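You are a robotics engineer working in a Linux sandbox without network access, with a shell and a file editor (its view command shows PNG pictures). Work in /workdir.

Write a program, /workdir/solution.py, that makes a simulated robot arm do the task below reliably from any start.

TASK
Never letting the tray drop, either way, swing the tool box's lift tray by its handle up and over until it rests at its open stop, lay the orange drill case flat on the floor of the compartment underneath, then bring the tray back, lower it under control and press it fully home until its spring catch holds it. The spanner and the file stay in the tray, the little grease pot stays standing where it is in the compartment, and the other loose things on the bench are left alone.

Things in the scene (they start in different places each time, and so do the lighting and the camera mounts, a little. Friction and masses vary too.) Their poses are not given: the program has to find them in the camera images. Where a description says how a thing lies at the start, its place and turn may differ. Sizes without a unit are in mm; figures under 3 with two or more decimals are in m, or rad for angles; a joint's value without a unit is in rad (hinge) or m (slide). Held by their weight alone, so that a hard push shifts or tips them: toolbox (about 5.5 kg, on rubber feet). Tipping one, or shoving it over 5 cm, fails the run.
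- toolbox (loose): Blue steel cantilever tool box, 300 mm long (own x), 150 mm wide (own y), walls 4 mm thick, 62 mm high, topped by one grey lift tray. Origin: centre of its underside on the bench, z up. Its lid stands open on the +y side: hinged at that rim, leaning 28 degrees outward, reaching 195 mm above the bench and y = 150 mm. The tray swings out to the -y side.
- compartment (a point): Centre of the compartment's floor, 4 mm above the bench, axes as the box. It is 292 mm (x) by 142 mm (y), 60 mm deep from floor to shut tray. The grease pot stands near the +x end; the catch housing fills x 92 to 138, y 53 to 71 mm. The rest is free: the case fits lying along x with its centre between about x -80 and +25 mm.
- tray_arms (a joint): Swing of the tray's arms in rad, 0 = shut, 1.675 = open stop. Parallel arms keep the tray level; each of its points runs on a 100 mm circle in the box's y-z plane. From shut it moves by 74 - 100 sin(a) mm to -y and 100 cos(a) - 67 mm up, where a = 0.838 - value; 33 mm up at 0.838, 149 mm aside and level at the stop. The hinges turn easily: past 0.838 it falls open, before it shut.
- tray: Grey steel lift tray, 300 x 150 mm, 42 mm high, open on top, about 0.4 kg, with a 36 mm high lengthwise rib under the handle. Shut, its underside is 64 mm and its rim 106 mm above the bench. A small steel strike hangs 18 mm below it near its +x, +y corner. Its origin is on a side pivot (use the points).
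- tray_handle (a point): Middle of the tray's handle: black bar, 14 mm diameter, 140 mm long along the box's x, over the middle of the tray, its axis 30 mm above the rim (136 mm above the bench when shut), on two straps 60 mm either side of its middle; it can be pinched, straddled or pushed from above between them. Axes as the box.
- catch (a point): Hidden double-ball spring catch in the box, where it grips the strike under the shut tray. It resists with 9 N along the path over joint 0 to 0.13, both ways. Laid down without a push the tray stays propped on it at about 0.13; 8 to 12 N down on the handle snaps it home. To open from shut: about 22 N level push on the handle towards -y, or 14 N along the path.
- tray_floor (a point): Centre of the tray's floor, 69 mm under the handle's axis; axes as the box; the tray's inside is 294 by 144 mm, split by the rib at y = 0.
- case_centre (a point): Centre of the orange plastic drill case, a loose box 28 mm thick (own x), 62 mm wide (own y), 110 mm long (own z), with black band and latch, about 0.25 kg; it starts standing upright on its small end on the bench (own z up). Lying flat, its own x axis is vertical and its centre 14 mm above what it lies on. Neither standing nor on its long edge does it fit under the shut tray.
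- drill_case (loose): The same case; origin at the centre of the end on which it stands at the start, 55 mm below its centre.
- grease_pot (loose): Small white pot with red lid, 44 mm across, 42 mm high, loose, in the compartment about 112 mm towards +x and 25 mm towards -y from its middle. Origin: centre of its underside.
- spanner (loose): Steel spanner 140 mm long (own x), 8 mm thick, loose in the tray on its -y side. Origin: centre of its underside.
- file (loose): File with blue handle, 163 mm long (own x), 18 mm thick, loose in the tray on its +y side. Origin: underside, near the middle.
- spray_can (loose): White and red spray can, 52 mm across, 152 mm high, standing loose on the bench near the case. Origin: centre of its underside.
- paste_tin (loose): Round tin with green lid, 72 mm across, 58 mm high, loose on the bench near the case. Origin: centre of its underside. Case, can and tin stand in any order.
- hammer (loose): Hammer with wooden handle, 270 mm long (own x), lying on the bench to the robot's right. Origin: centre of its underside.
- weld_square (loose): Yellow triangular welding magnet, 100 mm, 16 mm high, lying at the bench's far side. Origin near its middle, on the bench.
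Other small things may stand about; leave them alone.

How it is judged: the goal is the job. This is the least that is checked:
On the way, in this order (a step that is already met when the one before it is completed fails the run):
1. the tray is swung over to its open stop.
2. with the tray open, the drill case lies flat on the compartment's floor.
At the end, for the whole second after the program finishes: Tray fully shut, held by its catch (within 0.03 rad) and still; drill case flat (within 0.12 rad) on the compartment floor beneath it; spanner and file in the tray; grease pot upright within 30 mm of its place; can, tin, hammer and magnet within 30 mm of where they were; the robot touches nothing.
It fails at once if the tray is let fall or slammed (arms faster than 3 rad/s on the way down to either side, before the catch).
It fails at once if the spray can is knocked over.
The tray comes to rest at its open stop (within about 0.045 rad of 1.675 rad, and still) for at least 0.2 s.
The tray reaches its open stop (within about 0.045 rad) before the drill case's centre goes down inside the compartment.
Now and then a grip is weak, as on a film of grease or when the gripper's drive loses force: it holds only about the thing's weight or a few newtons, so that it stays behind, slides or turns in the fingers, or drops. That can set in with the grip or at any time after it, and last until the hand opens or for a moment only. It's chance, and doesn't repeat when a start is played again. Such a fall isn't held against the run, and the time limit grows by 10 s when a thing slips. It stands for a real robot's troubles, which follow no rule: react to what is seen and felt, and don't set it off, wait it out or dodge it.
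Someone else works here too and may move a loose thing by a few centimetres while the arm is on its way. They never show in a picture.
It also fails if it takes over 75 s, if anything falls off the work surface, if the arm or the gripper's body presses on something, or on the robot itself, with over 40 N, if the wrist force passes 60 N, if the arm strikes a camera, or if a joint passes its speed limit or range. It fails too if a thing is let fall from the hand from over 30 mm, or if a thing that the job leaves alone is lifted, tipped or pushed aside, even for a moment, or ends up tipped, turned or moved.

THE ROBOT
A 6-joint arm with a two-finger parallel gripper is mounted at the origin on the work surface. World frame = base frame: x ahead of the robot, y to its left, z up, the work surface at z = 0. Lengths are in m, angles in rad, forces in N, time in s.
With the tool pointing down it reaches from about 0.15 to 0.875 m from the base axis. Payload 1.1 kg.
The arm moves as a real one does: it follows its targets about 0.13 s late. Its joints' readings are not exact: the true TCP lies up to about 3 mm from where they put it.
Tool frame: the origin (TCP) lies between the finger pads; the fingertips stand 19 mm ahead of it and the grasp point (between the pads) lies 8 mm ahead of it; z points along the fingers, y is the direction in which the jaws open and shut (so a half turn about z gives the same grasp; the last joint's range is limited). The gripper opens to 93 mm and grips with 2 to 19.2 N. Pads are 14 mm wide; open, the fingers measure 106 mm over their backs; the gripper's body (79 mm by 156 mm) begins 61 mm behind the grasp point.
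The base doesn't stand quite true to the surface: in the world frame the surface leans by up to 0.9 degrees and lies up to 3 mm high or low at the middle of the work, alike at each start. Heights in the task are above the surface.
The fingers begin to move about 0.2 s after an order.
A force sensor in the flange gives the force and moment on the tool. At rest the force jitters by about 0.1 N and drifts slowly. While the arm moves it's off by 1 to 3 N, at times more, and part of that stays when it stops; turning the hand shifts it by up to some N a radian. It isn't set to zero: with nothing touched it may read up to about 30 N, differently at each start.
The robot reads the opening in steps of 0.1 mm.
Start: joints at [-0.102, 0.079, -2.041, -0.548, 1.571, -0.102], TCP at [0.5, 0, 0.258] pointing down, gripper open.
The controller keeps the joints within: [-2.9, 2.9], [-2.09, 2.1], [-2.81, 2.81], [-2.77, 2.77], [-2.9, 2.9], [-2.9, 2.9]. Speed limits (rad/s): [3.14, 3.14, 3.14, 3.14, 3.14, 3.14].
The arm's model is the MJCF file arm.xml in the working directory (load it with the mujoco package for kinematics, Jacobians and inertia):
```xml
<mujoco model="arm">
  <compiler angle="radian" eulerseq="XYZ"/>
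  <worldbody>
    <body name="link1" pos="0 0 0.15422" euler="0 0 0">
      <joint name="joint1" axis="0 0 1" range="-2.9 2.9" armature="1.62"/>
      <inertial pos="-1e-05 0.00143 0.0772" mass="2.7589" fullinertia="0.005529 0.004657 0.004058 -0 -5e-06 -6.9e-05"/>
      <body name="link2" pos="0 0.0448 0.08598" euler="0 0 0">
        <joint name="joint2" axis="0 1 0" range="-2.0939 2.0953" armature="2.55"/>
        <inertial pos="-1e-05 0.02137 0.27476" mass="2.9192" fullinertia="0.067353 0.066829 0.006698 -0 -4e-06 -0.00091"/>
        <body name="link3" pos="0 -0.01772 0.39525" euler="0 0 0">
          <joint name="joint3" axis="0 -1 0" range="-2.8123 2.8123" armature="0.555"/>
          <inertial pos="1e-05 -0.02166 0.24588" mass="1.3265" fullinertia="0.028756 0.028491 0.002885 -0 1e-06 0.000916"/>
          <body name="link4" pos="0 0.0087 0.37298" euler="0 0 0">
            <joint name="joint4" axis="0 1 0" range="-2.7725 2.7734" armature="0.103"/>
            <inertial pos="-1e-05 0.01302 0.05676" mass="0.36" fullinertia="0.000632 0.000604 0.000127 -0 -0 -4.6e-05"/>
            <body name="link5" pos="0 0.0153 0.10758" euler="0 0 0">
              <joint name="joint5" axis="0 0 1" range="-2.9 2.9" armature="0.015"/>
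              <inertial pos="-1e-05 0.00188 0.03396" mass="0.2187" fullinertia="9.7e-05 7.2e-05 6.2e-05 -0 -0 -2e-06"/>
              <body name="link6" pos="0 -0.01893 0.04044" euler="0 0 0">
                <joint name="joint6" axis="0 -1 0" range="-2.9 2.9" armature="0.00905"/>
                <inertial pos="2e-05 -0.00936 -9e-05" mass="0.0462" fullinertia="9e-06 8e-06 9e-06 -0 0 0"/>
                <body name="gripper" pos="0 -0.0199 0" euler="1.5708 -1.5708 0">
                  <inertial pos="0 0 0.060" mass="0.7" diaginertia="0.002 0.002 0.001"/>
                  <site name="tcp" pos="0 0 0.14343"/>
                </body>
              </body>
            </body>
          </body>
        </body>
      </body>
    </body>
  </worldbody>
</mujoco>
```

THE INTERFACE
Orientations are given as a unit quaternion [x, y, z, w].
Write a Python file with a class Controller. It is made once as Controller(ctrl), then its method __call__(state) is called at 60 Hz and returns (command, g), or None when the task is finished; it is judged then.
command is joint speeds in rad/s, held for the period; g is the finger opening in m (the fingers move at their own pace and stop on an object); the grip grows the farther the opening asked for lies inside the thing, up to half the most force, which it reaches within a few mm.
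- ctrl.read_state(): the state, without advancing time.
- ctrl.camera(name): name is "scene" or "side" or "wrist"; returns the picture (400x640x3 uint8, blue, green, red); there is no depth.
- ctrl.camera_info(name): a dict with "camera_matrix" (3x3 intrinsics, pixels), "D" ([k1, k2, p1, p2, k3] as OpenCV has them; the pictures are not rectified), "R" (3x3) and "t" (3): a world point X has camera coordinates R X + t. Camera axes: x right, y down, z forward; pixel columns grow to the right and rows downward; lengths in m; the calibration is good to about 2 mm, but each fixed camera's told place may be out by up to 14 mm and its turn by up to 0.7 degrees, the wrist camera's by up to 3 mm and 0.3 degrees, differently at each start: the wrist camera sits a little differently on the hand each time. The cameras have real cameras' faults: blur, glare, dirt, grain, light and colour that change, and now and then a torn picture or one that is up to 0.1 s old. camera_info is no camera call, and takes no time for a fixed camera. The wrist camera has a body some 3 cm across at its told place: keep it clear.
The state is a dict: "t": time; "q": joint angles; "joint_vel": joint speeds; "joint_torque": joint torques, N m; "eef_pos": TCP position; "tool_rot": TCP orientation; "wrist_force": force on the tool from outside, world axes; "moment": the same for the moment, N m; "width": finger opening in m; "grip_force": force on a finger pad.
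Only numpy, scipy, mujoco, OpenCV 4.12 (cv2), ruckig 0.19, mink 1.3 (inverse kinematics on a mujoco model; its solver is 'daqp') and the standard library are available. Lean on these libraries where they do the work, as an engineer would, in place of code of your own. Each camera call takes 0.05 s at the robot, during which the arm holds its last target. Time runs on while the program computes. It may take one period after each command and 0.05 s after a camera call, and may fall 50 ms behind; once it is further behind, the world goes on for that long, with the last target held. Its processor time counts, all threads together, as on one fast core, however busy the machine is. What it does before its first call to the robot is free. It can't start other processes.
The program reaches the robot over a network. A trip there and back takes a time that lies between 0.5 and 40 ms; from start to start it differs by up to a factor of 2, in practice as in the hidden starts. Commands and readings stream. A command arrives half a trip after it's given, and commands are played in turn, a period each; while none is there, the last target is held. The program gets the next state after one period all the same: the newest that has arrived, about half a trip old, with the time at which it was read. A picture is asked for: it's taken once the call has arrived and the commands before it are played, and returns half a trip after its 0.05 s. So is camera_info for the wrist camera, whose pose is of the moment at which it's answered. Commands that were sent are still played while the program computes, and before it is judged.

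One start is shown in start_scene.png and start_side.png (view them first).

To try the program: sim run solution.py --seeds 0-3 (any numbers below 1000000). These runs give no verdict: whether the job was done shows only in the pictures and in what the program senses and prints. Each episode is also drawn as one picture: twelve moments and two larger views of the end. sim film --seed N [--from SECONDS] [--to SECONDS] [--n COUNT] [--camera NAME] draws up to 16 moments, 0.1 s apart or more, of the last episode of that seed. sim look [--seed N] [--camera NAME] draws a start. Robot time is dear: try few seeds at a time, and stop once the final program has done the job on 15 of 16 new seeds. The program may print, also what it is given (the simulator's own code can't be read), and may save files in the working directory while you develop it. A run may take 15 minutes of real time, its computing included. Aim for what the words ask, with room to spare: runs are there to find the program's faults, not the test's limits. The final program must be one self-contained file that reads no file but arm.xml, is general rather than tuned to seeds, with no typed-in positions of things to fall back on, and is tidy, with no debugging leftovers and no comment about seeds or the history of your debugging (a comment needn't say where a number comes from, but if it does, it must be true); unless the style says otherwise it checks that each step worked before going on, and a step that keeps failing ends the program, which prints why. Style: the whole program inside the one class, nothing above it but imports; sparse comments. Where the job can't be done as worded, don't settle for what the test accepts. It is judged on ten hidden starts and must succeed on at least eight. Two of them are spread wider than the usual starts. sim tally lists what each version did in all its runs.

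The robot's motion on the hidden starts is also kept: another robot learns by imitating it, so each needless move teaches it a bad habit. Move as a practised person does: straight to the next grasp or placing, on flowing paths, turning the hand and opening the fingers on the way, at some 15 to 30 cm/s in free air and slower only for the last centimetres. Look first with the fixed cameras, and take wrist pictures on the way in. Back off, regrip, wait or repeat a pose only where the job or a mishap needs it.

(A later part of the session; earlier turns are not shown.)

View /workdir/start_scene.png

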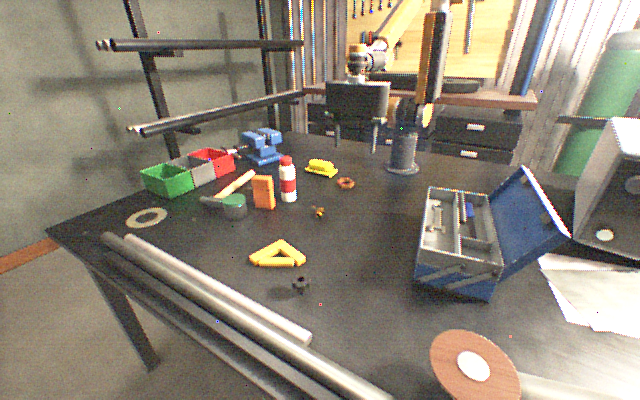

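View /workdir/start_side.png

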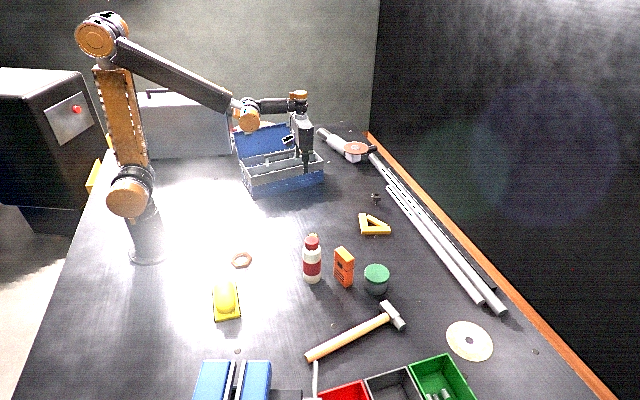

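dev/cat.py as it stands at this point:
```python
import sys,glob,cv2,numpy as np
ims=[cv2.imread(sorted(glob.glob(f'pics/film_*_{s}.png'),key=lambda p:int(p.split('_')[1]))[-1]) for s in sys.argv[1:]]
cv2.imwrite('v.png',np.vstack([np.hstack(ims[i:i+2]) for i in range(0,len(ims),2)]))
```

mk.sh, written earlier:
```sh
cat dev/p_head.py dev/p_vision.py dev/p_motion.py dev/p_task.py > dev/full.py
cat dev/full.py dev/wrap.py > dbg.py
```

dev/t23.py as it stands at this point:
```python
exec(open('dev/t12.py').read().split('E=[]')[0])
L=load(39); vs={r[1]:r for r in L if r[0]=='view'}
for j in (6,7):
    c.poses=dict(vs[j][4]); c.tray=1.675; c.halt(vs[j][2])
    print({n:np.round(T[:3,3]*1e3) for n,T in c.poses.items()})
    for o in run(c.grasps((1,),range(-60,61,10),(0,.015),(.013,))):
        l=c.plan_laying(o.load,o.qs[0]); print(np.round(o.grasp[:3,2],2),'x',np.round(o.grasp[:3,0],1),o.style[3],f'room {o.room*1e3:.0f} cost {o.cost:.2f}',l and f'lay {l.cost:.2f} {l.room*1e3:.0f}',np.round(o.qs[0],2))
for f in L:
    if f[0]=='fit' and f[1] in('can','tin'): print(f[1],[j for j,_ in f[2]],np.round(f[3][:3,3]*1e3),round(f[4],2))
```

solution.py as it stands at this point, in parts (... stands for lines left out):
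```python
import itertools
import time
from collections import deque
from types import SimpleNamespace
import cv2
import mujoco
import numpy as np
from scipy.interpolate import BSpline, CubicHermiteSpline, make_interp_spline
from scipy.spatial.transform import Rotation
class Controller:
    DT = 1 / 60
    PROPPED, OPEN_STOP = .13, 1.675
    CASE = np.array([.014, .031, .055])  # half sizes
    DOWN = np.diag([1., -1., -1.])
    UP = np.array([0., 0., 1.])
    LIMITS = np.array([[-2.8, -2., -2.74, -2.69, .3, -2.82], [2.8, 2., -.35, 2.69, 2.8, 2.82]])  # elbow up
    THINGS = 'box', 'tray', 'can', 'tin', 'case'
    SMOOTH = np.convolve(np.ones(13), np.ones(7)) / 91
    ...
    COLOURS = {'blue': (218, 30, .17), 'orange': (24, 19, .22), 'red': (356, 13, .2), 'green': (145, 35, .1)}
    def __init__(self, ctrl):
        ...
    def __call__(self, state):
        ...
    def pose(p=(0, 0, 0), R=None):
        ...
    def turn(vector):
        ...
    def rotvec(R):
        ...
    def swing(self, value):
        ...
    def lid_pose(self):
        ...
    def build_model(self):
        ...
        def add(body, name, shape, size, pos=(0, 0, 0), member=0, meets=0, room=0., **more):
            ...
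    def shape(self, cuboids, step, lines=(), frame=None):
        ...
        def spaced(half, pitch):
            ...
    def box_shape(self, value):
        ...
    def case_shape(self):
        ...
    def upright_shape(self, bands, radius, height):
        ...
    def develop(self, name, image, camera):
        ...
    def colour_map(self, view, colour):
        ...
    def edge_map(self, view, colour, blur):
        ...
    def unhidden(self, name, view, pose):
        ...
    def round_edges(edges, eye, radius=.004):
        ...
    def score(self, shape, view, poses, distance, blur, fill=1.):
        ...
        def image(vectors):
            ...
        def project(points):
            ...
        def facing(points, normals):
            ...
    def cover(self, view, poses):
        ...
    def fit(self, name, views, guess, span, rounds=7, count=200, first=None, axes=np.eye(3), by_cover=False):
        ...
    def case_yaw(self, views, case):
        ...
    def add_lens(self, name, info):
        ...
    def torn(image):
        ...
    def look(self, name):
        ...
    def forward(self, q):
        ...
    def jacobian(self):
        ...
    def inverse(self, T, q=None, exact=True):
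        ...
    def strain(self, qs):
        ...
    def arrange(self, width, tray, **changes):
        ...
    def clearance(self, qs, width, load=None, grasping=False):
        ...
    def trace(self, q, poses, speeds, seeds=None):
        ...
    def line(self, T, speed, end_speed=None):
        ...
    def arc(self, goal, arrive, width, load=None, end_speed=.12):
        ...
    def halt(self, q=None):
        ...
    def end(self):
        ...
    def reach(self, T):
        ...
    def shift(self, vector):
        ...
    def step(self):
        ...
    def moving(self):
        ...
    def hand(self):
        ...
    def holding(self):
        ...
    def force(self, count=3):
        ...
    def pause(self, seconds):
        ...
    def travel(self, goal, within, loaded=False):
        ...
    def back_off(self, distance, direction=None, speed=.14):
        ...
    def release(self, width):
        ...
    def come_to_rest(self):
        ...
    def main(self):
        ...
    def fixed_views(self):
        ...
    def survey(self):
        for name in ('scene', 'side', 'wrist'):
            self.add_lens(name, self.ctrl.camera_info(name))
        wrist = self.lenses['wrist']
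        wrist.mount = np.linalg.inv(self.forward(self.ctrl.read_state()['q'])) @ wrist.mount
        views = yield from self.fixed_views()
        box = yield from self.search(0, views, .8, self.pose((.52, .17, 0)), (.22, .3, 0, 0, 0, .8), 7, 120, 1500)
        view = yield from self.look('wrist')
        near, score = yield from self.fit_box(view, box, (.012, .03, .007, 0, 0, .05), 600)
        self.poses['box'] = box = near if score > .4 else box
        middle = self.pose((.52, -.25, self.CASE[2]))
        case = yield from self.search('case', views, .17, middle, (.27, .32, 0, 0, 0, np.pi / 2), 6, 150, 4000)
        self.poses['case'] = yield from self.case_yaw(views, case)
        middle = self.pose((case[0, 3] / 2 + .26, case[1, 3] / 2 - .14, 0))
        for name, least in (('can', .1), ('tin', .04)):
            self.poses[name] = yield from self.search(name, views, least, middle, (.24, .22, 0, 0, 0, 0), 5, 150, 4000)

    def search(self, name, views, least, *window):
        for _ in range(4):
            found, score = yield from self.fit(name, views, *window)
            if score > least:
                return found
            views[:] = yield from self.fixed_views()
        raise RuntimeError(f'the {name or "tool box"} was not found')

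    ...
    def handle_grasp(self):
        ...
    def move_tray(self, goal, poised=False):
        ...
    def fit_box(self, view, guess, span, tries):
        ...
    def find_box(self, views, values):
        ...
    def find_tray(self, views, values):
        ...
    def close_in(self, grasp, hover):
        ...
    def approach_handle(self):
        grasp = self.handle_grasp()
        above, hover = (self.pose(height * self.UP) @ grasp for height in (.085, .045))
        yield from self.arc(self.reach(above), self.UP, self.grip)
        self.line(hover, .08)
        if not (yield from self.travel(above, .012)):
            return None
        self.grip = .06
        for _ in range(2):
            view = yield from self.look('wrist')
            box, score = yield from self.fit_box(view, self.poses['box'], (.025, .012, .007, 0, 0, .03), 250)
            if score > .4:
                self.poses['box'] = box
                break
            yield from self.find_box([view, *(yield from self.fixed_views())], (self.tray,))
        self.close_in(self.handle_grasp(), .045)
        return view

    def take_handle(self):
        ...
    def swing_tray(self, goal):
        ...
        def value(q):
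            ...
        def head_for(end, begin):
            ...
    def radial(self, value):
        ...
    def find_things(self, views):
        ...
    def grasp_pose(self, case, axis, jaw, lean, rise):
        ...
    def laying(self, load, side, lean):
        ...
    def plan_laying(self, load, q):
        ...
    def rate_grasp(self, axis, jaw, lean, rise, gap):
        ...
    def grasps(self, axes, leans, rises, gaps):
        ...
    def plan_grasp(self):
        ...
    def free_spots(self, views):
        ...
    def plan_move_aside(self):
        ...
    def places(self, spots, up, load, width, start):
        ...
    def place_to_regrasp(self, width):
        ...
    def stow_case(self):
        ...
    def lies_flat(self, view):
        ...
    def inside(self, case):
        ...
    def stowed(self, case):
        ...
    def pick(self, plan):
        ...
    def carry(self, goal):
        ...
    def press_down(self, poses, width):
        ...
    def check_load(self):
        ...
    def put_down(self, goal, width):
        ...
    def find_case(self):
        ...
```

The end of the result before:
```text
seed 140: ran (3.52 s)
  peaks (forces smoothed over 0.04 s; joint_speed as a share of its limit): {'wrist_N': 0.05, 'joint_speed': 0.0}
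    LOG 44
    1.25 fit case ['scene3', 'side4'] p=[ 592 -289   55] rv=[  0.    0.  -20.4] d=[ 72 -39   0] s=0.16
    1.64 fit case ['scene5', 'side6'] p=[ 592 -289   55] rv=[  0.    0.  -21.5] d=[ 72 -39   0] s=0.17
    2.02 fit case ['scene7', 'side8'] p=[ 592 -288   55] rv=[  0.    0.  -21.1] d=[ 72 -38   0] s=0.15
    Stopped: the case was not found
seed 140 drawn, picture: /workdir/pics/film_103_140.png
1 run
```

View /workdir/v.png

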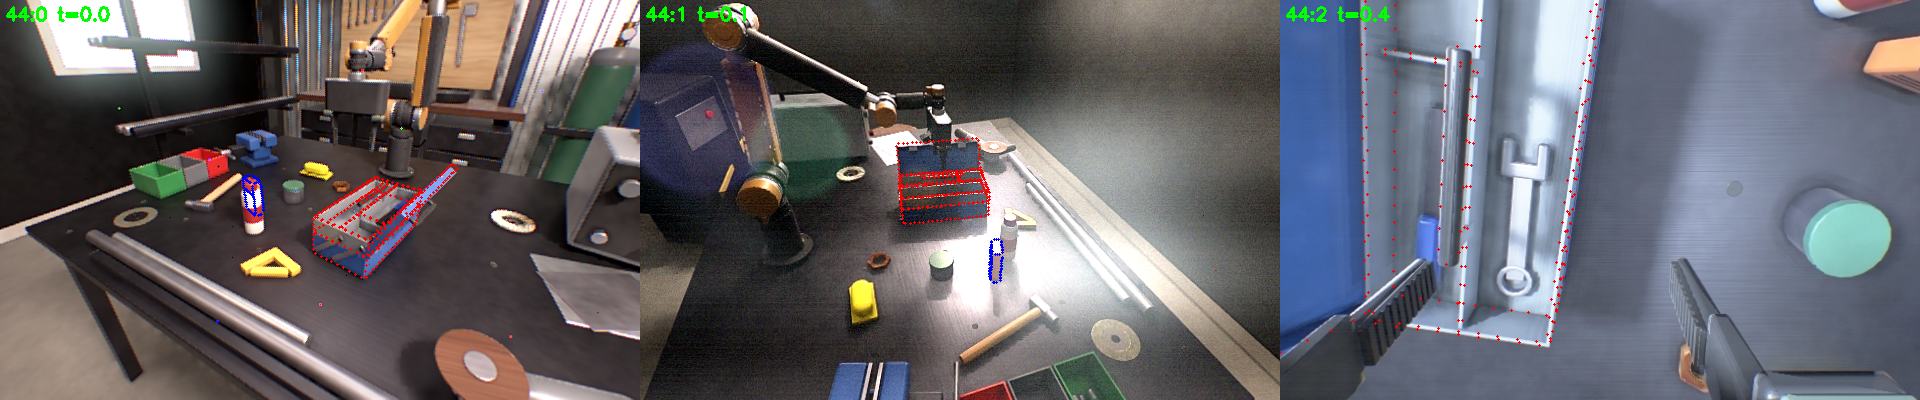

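```bash
cd /workdir && cat > dev/t25.py <<'E'
exec(open('dev/t12.py').read().split('E=[]')[0])
from multiprocessing import Pool
def one(k):
    L=load(k); ims={r[1]:r for r in L if r[0]=='im'}; vs={r[1]:r for r in L if r[0]=='view'}; F=[f for f in L if f[0]=='fit']
    truth=([f for f in F if f[1]=='case' and f[6][0] in (.06,.07) and f[4]>.25]+[f for f in F if f[1]=='case'])[0][3]; box=F[0][3]
    refs={n:([f[3] for f in F if f[1]==n and f[6][0]==.07]+[None])[0] for n in ('can','tin')}; V=[]; out=[]
    for j in (0,1,2):
        n=ims[j][2]; c.add_lens(n,ims[j][6]) if j<2 else 0; v=run(c.develop(n,ims[j][3],ims[j][4])); v.q,v.width=vs[j][2:4]; V.append(v)
    c.rng=np.random.default_rng(k)
    for W in (V[:2],V):
        S={n:[] for n in ('case','can','tin')}
        for rep in range(4):
            c.poses={'box':box}; c.tray=0; t=time.process_time()
            T,s1=run(c.fit('case',W,c.pose((.52,-.25,.055)),(.27,.32,0,0,0,np.pi/2),6,150,4000)); c.poses['case']=T; S['case'].append((s1,np.linalg.norm((T-truth)[:2,3])))
            for n in ('can','tin'):
                U,s2=run(c.fit(n,W,c.pose((T[0,3]/2+.26,T[1,3]/2-.14,0)),(.24,.22,0,0,0,0),5,150,4000)); c.poses[n]=U
                S[n].append((s2,np.linalg.norm((U-refs[n])[:2,3]) if refs[n] is not None else 0))
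            t=time.process_time()-t
        out.append('  '.join(f'{min(s for s,_ in v):.2f}/{max(e for _,e in v)*1e3:3.0f}' for v in S.values())+f' {t:.2f}s')
    return k,out
with Pool(4) as p:
    for k,out in p.map(one,list(range(6,21))+list(range(22,32))+[34,35,36,38,39,42,44]): print(f'{k:2d}',' | '.join(out))
E
OPENBLAS_NUM_THREADS=1 python dev/t25.py
```

```text
 6 0.50/ 26  0.43/  5  0.33/  5 0.19s | 0.78/ 28  0.57/  9  0.79/  8 0.33s
 7 0.52/ 23  0.26/ 22  0.42/ 21 0.20s | 0.52/ 23  0.51/  9  0.64/ 19 0.27s
 8 0.46/ 47  0.27/ 15  0.20/ 15 0.23s | 0.46/ 46  0.28/ 15  0.70/  4 0.27s
 9 1.01/  9  0.43/  9  0.34/ 12 0.21s | 1.01/  9  0.48/  8  0.34/ 12 0.37s
10 0.72/  5  0.31/ 10  0.27/ 12 0.22s | 1.10/  4  0.57/ 11  0.27/ 13 0.29s
11 0.66/ 17  0.29/ 22  0.34/ 19 0.18s | 0.67/ 17  0.50/  6  0.67/  2 0.36s
12 0.69/ 21  0.31/ 21  0.20/ 23 0.17s | 0.74/ 19  0.31/ 22  0.65/ 17 0.28s
13 0.61/  4  0.37/ 16  0.25/  9 0.19s | 1.03/  6  0.37/ 16  0.45/ 10 0.28s
14 0.73/ 13  0.39/ 15  0.26/ 15 0.16s | 0.72/ 13  0.39/ 15  0.62/  9 0.34s
15 0.50/  8  0.46/  7  0.38/  9 0.19s | 0.53/  8  0.46/  7  0.54/  8 0.33s
16 0.41/ 10  0.26/ 12  0.15/ 14 0.19s | 0.76/  4  0.30/  7  0.15/ 13 0.32s
17 0.53/ 15  0.41/ 11  0.20/ 10 0.19s | 0.53/ 16  0.52/  9  0.28/ 11 0.31s
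18 0.53/ 29  0.36/ 28  0.21/ 11 0.15s | 0.91/ 15  0.49/ 13  0.23/ 10 0.33s
19 0.48/ 15  0.22/ 19  0.23/ 22 0.20s | 0.59/ 12  0.37/ 23  0.23/ 23 0.33s
20 0.42/  7  0.40/ 10  0.30/  9 0.19s | 0.55/  5  0.40/ 10  0.71/  6 0.36s
22 0.48/ 18  0.47/ 18  0.30/ 16 0.19s | 0.48/ 19  0.47/ 18  0.60/ 13 0.30s
23 0.59/ 15  0.33/ 16  0.32/ 18 0.21s | 0.64/  8  0.33/ 16  0.34/ 18 0.31s
24 0.57/  7  0.40/  4  0.35/  3 0.19s | 0.87/  5  0.45/  2  0.35/  2 0.32s
25 0.78/ 14  0.41/ 16  0.42/ 16 0.22s | 1.04/ 11  0.41/ 16  0.44/ 16 0.34s
26 0.73/ 32  0.33/ 10  0.36/ 17 0.22s | 1.04/ 22  0.33/  4  0.38/ 18 0.34s
27 0.61/ 24  0.38/ 25  0.44/ 25 0.15s | 0.61/ 24  0.49/ 23  0.44/ 25 0.30s
28 0.57/  4  0.39/  5  0.28/ 27 0.21s | 0.60/  4  0.39/  5  0.28/ 27 0.32s
29 0.30/ 26  0.41/  4  0.28/ 25 0.18s | 0.29/ 26  0.47/  6  0.68/  8 0.30s
30 0.40/ 23  0.23/  7  0.16/ 34 0.23s | 0.85/ 21  0.52/  6  0.23/  8 0.30s
31 0.43/ 24  0.33/ 12  0.34/ 11 0.18s | 0.44/ 30  0.33/ 12  0.77/  7 0.31s
34 0.26/ 53  0.17/ 23  0.21/ 17 0.18s | 0.32/ 52  0.17/ 23  0.28/ 11 0.30s
35 0.61/ 41  0.23/ 38  0.20/ 11 0.21s | 0.72/ 41  0.23/ 38  0.21/ 11 0.32s
36 0.55/  7  0.32/ 12  0.29/ 11 0.19s | 0.63/  7  0.36/ 11  0.29/ 10 0.26s
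38 0.25/ 19  0.22/ 13  0.26/  9 0.20s | 0.23/ 33  0.33/  9  0.72/  6 0.33s
39 0.98/ 10  0.40/  9  0.41/ 11 0.18s | 1.01/ 11  0.61/  2  0.72/  3 0.31s
42 0.73/ 17  0.37/  9  0.34/ 11 0.22s | 0.76/ 16  0.37/  9  0.34/ 12 0.34s
44 0.16/  1  0.32/  0  0.22/  0 0.18s | 0.33/  5  0.35/  0  0.64/  0 0.33s
```

```bash
cd /workdir && python - <<'E'
def sub(path, a, b):
    s = open(path).read()
    assert s.count(a) == 1, (path, a, s.count(a))
    open(path, 'w').write(s.replace(a, b))
T='dev/p_task.py'
sub(T,'''        view = yield from self.look('wrist')
        near, score = yield from self.fit_box(view, box,''','''        views.append((yield from self.look('wrist')))
        near, score = yield from self.fit_box(views[2], box,''')
sub(T,"self.search('case', views, .17, ","self.search('case', views, .08, ")
sub(T,"self.case_yaw(views, case)\n        middle","self.case_yaw(views[:2], case)\n        middle")
sub(T,"(('can', .1), ('tin', .04))","(('can', .08), ('tin', .04))")
sub(T,"views[:] = yield","views[:2] = yield")
E
sh dev/mk.sh; sed -n 1,42p dev/p_task.py; cp dev/full.py solution.py && md5sum solution.py && sim run solution.py --seeds 140,144-146 | grep -v drawn; python dev/cat.py 140 144; cp v.png v1.png; python dev/cat.py 145 146
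```

View /workdir/v1.png

View /workdir/v.png

```text
    # ---- the job

    def main(self):
        yield from self.survey()
        self.grip = .06
        views = yield from self.move_tray(self.OPEN_STOP)
        yield from self.find_things(views)
        yield from self.stow_case()
        yield from self.move_tray(0, poised=True)

    def fixed_views(self):
        return [(yield from self.look('scene')), (yield from self.look('side'))]

    def survey(self):
        for name in ('scene', 'side', 'wrist'):
            self.add_lens(name, self.ctrl.camera_info(name))
        wrist = self.lenses['wrist']
        wrist.mount = np.linalg.inv(self.forward(self.ctrl.read_state()['q'])) @ wrist.mount
        views = yield from self.fixed_views()
        box = yield from self.search(0, views, .8, self.pose((.52, .17, 0)), (.22, .3, 0, 0, 0, .8), 7, 120, 1500)
        views.append((yield from self.look('wrist')))
        near, score = yield from self.fit_box(views[2], box, (.012, .03, .007, 0, 0, .05), 600)
        self.poses['box'] = box = near if score > .4 else box
        middle = self.pose((.52, -.25, self.CASE[2]))
        case = yield from self.search('case', views, .08, middle, (.27, .32, 0, 0, 0, np.pi / 2), 6, 150, 4000)
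        self.poses['case'] = yield from self.case_yaw(views[:2], case)
        middle = self.pose((case[0, 3] / 2 + .26, case[1, 3] / 2 - .14, 0))
        for name, least in (('can', .08), ('tin', .04)):
            self.poses[name] = yield from self.search(name, views, least, middle, (.24, .22, 0, 0, 0, 0), 5, 150, 4000)

    def search(self, name, views, least, *window):
        for _ in range(4):
            found, score = yield from self.fit(name, views, *window)
            if score > least:
                return found
            views[:2] = yield from self.fixed_views()
        raise RuntimeError(f'the {name or "tool box"} was not found')

    # ---- the tray

    def handle_grasp(self):
        return self.poses['box'] @ self.pose(self.swing(self.tray) + (-.01, 0, .129), self.DOWN)
7ee67177ba0dc87459fb320238fb40c0  solution.py
seed 140: ran (23.15 s)
  peaks (forces smoothed over 0.04 s; joint_speed as a share of its limit): {'wrist_N': 18.68, 'joint_speed': 0.59}; upsets: ['drill_case was moved 17 mm at 6.7 s']
seed 144: ran (23.16 s)
  peaks (forces smoothed over 0.04 s; joint_speed as a share of its limit): {'wrist_N': 19.1, 'joint_speed': 0.59}; upsets: ['drill_case was moved 30 mm at 4.9 s']
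seed 145: ran (23.32 s)
  peaks (forces smoothed over 0.04 s; joint_speed as a share of its limit): {'wrist_N': 17.84, 'joint_speed': 0.61}
seed 146: ran (23.52 s)
  peaks (forces smoothed over 0.04 s; joint_speed as a share of its limit): {'wrist_N': 18.59, 'joint_speed': 0.61}
4 run
```

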